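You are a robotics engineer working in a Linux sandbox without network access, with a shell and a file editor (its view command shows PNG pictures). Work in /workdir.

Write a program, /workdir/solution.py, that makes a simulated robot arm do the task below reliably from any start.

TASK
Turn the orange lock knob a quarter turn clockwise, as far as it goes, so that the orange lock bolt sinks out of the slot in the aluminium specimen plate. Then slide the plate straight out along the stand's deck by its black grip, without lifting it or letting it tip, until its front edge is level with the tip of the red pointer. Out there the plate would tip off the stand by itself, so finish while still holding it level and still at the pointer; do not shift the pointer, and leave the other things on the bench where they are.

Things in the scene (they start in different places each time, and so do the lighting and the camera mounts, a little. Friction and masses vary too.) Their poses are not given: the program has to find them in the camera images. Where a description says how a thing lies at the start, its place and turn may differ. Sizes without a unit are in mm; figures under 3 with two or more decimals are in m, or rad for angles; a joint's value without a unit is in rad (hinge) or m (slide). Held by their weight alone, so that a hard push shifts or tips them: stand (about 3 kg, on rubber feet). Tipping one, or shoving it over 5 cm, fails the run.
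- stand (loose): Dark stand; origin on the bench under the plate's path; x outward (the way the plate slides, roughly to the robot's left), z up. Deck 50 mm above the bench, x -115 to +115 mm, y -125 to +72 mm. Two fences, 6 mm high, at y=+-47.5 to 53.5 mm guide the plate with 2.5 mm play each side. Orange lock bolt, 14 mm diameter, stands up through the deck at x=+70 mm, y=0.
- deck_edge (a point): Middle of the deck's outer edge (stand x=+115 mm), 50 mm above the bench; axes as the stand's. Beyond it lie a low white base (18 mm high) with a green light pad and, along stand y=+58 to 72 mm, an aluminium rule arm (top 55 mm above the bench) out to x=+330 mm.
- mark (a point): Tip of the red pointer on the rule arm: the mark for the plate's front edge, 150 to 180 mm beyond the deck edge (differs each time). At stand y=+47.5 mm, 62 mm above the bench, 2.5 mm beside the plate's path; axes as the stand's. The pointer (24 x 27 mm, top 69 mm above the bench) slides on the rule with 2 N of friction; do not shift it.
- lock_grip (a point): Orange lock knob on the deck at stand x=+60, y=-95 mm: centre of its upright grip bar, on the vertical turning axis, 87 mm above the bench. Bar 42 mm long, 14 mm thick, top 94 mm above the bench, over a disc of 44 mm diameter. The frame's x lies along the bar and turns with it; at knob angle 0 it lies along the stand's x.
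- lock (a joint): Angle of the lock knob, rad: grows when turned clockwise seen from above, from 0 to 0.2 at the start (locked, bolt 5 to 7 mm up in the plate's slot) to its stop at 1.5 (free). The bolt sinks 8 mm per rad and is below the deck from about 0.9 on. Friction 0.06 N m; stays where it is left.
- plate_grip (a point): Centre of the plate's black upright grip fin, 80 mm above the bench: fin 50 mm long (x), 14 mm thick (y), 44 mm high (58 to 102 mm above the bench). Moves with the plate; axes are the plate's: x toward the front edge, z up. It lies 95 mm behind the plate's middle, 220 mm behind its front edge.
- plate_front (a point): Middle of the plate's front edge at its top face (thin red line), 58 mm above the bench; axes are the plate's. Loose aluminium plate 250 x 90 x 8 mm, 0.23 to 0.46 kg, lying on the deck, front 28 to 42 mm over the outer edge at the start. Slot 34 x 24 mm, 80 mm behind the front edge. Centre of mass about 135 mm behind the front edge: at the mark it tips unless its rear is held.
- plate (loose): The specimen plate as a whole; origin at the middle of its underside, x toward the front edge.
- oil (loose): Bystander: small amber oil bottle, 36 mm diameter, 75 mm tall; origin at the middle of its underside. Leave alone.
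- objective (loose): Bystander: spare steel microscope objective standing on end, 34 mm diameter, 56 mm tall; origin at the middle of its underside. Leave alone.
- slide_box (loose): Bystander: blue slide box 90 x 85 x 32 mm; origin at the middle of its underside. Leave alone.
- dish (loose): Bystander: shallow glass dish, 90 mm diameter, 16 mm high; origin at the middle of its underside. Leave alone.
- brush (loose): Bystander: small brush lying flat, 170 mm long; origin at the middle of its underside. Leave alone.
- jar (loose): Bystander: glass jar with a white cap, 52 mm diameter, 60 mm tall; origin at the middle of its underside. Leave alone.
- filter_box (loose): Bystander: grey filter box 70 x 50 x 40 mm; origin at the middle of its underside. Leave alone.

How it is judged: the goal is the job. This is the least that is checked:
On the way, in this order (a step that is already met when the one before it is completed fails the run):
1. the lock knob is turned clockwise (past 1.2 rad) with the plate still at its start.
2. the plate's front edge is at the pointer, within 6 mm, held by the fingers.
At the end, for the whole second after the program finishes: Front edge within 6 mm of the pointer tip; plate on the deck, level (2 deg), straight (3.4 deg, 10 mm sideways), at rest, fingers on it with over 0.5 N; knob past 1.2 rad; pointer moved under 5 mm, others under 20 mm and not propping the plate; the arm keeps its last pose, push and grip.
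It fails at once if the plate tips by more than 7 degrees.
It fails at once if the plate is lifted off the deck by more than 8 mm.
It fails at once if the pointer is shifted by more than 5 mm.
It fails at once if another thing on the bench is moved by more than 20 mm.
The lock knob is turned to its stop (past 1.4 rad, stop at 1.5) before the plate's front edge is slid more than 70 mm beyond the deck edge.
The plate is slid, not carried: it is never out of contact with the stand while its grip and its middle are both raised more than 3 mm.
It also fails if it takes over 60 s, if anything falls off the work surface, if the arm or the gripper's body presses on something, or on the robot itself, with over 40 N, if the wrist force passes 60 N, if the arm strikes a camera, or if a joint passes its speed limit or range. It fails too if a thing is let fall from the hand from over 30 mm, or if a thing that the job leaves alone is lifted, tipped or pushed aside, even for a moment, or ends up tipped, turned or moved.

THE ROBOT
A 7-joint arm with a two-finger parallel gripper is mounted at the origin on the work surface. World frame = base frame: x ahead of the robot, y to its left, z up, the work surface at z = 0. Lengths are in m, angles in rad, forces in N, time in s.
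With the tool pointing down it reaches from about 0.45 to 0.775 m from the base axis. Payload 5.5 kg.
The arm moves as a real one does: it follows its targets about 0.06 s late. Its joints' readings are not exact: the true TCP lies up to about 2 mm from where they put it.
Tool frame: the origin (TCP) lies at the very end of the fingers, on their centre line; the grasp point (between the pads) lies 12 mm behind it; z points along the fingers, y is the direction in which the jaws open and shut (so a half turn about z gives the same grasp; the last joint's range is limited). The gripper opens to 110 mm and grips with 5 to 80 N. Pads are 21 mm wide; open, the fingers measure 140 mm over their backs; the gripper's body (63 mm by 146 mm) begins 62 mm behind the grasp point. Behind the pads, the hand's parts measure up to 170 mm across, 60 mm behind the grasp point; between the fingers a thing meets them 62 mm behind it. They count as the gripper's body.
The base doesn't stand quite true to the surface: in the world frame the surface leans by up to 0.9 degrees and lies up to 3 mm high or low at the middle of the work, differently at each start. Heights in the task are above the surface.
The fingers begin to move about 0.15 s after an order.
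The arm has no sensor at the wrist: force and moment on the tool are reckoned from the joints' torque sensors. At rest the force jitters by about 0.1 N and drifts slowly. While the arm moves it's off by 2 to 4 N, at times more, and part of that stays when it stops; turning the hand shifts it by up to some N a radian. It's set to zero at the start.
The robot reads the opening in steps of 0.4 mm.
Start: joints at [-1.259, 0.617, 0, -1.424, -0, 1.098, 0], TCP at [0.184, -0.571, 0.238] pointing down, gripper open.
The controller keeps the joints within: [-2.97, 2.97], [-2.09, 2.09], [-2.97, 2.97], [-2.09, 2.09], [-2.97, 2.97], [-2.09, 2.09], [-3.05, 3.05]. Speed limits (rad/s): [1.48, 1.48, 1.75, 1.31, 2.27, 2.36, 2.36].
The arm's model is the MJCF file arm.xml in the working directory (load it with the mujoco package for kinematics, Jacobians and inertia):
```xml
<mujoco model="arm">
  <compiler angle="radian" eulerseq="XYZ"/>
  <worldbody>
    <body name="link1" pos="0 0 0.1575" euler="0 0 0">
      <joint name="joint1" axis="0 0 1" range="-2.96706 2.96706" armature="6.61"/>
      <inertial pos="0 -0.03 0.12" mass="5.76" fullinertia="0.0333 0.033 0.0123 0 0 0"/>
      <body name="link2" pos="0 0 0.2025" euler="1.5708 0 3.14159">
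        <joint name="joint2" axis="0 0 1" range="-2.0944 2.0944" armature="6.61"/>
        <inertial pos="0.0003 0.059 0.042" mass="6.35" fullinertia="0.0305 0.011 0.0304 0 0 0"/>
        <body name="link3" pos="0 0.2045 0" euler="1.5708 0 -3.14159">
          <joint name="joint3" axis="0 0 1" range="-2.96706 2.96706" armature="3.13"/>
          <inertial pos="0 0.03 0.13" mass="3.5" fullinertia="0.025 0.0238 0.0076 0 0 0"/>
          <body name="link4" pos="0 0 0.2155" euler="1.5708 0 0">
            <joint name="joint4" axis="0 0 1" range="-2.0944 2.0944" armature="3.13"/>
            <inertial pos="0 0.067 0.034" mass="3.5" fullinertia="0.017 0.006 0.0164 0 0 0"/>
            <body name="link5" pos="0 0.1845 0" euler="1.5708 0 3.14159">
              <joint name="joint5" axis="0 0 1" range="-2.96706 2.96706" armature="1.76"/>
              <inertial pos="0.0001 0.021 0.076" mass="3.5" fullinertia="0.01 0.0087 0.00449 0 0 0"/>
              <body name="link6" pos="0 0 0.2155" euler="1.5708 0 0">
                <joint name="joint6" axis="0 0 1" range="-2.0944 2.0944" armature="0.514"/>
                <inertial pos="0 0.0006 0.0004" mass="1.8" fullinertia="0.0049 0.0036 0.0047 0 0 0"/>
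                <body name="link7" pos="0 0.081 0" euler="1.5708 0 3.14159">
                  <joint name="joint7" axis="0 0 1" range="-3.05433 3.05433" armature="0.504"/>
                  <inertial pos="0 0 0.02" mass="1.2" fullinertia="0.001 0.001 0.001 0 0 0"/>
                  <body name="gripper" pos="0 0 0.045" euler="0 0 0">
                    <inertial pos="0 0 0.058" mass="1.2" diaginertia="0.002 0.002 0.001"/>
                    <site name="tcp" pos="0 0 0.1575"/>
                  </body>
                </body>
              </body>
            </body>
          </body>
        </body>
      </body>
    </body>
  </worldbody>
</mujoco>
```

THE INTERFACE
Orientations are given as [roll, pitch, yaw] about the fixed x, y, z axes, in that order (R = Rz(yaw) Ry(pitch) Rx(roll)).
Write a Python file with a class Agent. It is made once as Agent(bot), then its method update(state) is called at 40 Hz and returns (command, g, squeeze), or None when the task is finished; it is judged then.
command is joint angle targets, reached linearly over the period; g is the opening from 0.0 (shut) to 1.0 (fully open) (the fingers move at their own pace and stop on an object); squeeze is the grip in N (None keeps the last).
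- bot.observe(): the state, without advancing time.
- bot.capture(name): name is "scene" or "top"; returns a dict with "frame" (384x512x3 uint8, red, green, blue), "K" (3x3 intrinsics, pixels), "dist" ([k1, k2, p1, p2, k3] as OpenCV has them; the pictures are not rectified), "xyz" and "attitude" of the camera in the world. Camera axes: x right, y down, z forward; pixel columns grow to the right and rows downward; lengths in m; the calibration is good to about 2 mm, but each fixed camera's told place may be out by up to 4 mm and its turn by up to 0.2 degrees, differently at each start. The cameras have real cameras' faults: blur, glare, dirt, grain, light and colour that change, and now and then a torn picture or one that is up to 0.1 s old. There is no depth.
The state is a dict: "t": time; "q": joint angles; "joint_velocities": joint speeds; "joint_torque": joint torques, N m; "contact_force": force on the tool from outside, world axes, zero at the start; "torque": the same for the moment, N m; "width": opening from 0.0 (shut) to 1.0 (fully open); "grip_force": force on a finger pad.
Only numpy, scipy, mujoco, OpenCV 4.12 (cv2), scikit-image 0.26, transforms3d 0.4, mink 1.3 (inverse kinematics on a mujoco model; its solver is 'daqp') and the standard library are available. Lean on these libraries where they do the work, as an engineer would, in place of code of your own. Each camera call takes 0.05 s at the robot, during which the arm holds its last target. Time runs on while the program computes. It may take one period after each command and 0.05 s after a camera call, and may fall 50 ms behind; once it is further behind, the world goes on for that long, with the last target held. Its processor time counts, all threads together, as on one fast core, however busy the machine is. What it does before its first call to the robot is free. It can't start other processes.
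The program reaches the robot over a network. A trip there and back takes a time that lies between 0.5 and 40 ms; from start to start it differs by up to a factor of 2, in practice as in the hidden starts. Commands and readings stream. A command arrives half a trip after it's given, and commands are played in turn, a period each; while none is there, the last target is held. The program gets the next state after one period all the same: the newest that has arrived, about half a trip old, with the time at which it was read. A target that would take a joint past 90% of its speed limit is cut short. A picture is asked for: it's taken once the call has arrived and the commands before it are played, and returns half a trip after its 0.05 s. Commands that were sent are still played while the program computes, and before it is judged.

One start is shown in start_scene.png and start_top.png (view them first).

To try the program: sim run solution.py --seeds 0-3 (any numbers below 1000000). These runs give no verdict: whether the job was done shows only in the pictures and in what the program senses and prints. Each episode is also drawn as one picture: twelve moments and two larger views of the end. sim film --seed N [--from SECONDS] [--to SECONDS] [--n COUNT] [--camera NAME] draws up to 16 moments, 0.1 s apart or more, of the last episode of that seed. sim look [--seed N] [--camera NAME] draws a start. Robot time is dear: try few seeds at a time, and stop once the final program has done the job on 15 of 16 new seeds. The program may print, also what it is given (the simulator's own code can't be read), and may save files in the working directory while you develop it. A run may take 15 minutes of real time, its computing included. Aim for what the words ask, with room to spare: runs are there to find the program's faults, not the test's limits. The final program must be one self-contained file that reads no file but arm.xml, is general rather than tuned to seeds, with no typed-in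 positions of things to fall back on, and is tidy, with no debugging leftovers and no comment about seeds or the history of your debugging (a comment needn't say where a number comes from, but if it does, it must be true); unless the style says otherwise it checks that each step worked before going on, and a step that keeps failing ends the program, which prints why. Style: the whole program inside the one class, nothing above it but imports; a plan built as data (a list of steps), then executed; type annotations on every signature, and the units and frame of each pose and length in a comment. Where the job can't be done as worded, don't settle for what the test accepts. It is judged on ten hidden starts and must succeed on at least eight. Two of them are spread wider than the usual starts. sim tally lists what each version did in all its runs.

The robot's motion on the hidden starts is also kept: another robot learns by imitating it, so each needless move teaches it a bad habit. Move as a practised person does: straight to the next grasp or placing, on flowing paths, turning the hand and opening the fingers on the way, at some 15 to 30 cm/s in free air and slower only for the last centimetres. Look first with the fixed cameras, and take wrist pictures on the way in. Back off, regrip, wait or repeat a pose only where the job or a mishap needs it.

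View /workdir/start_scene.png

View /workdir/start_top.png

```bash
cd /workdir; ls -la; sim --help; sim run --help; sim look --help; sim film --help; nproc
```

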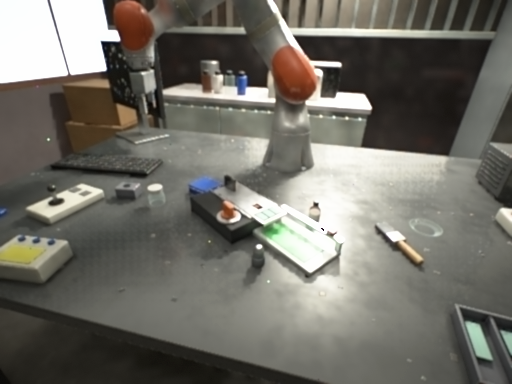

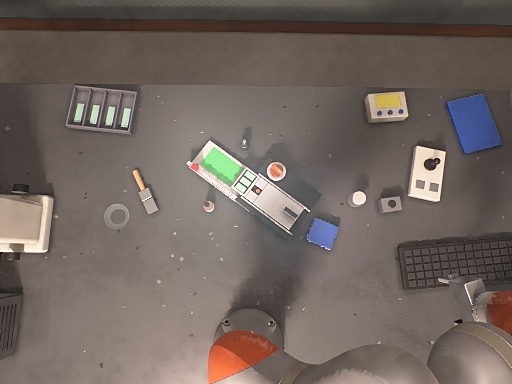

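```text
total 472
drwxr-xr-x  3 agent agent   4096 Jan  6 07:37 .
drwxr-xr-x 23 root  root    4096 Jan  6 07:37 ..
-rw-r--r--  1 agent agent   2241 Jan  1  1970 arm.xml
drwxr-xr-x  2 agent agent   4096 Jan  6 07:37 pics
-rw-r--r--  1 agent agent 217808 Jan  1  1970 start_scene.png
-rw-r--r--  1 agent agent 244499 Jan  1  1970 start_top.png
usage: sim [-h] {run,look,film,tally} ...

positional arguments:
  {run,look,film,tally}

options:
  -h, --help            show this help message and exit
usage: sim run [-h] [--seeds SEEDS] [--film] program

positional arguments:
  program

options:
  -h, --help     show this help message and exit
  --seeds SEEDS
  --film
usage: sim look [-h] [--seed SEED] [--camera CAMERA]

options:
  -h, --help       show this help message and exit
  --seed SEED
  --camera CAMERA
usage: sim film [-h] [--seed SEED] [--from START] [--to STOP] [--n N]
                [--camera CAMERA]

options:
  -h, --help       show this help message and exit
  --seed SEED
  --from START
  --to STOP
  --n N
  --camera CAMERA
4
```

```bash
cd /workdir; mkdir -p data; cat > grab.py <<'E'
import numpy as np, pickle, time, os
class Agent:
    def __init__(s, bot):
        d={'top':[], 'scene':[]}
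        st=bot.observe(); print(st)
        for i in range(6):
            for n in d: d[n].append(bot.capture(n))
        for n in d: print(n,{k:v for k,v in d[n][0].items() if k!='frame'})
        print(bot.observe()['t'], os.getcwd())
        k=len(os.listdir('data'))
        pickle.dump(d,open(f'data/g{k:02d}.pkl','wb'))
    def update(s,st): return None
E
sim run grab.py --seeds 0-3; ls data pics; sim look --seed 5; sim tally
```

```text
seed 0: ran (2.1 s)
  peaks (forces smoothed over 0.04 s; joint_speed as a share of its limit): {'wrist_N': 0.03, 'joint_speed': 0.0}
  printed:
    {'t': 0.0, 'q': array([-1.25900115e+00,  6.17299474e-01,  2.25283738e-06, -1.42439920e+00,
            4.32461831e-08,  1.09829607e+00,  2.14049776e-06]), 'joint_velocities': array([-0.00068066,  0.00020341, -0.00082577,  0.00022882,  0.00022574,
            0.00034091,  0.00012035]), 'joint_torque': array([-1.25810030e-01, -5.97739037e+01, -5.37087855e-01,  2.48415286e+01,
           -6.39946194e-01, -3.23283684e-02,  4.98846103e-03]), 'contact_force': array([0., 0., 0.]), 'torque': array([-0.00199069, -0.00128765, -0.00299431]), 'grip_force': 0.0, 'width': 1.0015203619909503}
    top {'K': array([[345.69066667,   0.        , 259.22266667],
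           [  0.        , 345.25333333, 191.72933333],
           [  0.        ,   0.        ,   1.        ]]), 'dist': array([-0.0562 ,  0.06441,  0.0006 ,  0.00081, -0.02084]), 'xyz': array([ 0.30942613, -0.02887238,  1.22539973]), 'attitude': array([-2.97534615,  0.00642045, -1.5766844 ])}
    scene {'K': array([[279.75466667,   0.        , 256.57733333],
           [  0.        , 279.584     , 195.42533333],
           [  0.        ,   0.        ,   1.        ]]), 'dist': array([0., 0., 0., 0., 0.]), 'xyz': array([1.19203241, 0.13615429, 0.52469594]), 'attitude': array([-2.13261461, -0.01428889,  1.78199155])}
    0.7917 /workdir
seed 1: ran (2.17 s)
  peaks (forces smoothed over 0.04 s; joint_speed as a share of its limit): {'wrist_N': 0.04, 'joint_speed': 0.0}
  printed:
    {'t': 0.0, 'q': array([-1.25899968e+00,  6.17300775e-01,  2.94966556e-07, -1.42440051e+00,
            3.87669332e-07,  1.09829979e+00, -5.80991272e-07]), 'joint_velocities': array([-6.86172144e-04,  5.66455775e-05,  6.85001281e-04,  6.30152052e-04,
            4.39462590e-04,  1.13361582e-03,  1.95515886e-04]), 'joint_torque': array([ 7.38968616e-01, -5.99361652e+01, -1.14671203e-01,  2.47662709e+01,
           -5.89859021e-01, -1.32314448e-02,  4.95608845e-03]), 'contact_force': array([0., 0., 0.]), 'torque': array([ 0.00295481, -0.00676048,  0.00200016]), 'grip_force': 0.0, 'width': 1.0015203619909503}
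    top {'K': array([[345.69066667,   0.        , 259.22266667],
           [  0.        , 345.25333333, 191.72933333],
           [  0.        ,   0.        ,   1.        ]]), 'dist': array([-0.0562 ,  0.06441,  0.0006 ,  0.00081, -0.02084]), 'xyz': array([ 0.30956617, -0.00779854,  1.24770148]), 'attitude': array([-2.97921815e+00,  1.90012944e-03, -1.59078730e+00])}
    scene {'K': array([[279.75466667,   0.        , 256.57733333],
           [  0.        , 279.584     , 195.42533333],
           [  0.        ,   0.        ,   1.        ]]), 'dist': array([0., 0., 0., 0., 0.]), 'xyz': array([1.19977432, 0.118926  , 0.47554113]), 'attitude': array([-2.08746756, -0.00884819,  1.73833467])}
    0.8583 /workdir
seed 2: ran (2.1 s)
  peaks (forces smoothed over 0.04 s; joint_speed as a share of its limit): {'wrist_N': 0.03, 'joint_speed': 0.0}
  printed:
    {'t': 0.0, 'q': array([-1.25899797e+00,  6.17300899e-01,  1.13268532e-06, -1.42439930e+00,
           -1.08400480e-06,  1.09830096e+00,  4.72319020e-07]), 'joint_velocities': array([ 3.30601558e-04,  5.04870534e-05,  5.55790253e-04, -1.09062671e-03,
            2.74656579e-04, -6.25878751e-04,  9.54159903e-05]), 'joint_torque': array([-3.27147194e-01, -5.97347429e+01, -6.40928229e-01,  2.48588726e+01,
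           -6.49084342e-01, -3.61950452e-02, -9.63189324e-04]), 'contact_force': array([0., 0., 0.]), 'torque': array([ 0.00074416,  0.00388233, -0.00211446]), 'grip_force': 0.0, 'width': 1.0015203619909503}
    top {'K': array([[345.69066667,   0.        , 259.22266667],
           [  0.        , 345.25333333, 191.72933333],
           [  0.        ,   0.        ,   1.        ]]), 'dist': array([-0.0562 ,  0.06441,  0.0006 ,  0.00081, -0.02084]), 'xyz': array([ 0.30045889, -0.00390006,  1.24753887]), 'attitude': array([-2.9696412 , -0.01722413, -1.55610121])}
    scene {'K': array([[279.75466667,   0.        , 256.57733333],
           [  0.        , 279.584     , 195.42533333],
           [  0.        ,   0.        ,   1.        ]]), 'dist': array([0., 0., 0., 0., 0.]), 'xyz': array([1.21049243, 0.13976737, 0.51159374]), 'attitude': array([-2.12163955,  0.01189737,  1.79065388])}
    0.7917 /workdir
seed 3: ran (2.07 s)
  peaks (forces smoothed over 0.04 s; joint_speed as a share of its limit): {'wrist_N': 0.03, 'joint_speed': 0.0}
  printed:
    {'t': 0.0, 'q': array([-1.25899924e+00,  6.17300651e-01, -1.63769628e-07, -1.42439942e+00,
            2.13967164e-06,  1.09829909e+00,  8.91431567e-07]), 'joint_velocities': array([ 6.01429329e-05,  1.55230934e-04, -2.72100483e-04, -6.26494012e-04,
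           -1.33134452e-04, -7.01501593e-04, -2.24205604e-04]), 'joint_torque': array([-9.14250767e-01, -6.00535499e+01, -9.35413216e-01,  2.46982544e+01,
           -6.75836213e-01, -8.12393452e-05,  6.10557512e-03]), 'contact_force': array([0., 0., 0.]), 'torque': array([-0.00196656, -0.00273387, -0.00418056]), 'grip_force': 0.0, 'width': 1.0015203619909503}
    top {'K': array([[345.69066667,   0.        , 259.22266667],
           [  0.        , 345.25333333, 191.72933333],
           [  0.        ,   0.        ,   1.        ]]), 'dist': array([-0.0562 ,  0.06441,  0.0006 ,  0.00081, -0.02084]), 'xyz': array([ 0.29844584, -0.01322023,  1.24469408]), 'attitude': array([-2.98595763,  0.01179908, -1.5475164 ])}
    scene {'K': array([[279.75466667,   0.        , 256.57733333],
           [  0.        , 279.584     , 195.42533333],
           [  0.        ,   0.        ,   1.        ]]), 'dist': array([0., 0., 0., 0., 0.]), 'xyz': array([1.20276505, 0.12696562, 0.51868968]), 'attitude': array([-2.13695001,  0.00514116,  1.77408156])}
    0.7667 /workdir
4 run
data:
g00.pkl
g01.pkl
g02.pkl
g03.pkl

pics:
picture: /workdir/pics/look_1.png
version 1, grab.py: 4 runs, on seeds 0-3; peak wrist force 0 N, highest fall 0 mm, largest shift of a thing to be left alone 0 mm
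The program as it stands hasn't run.
```

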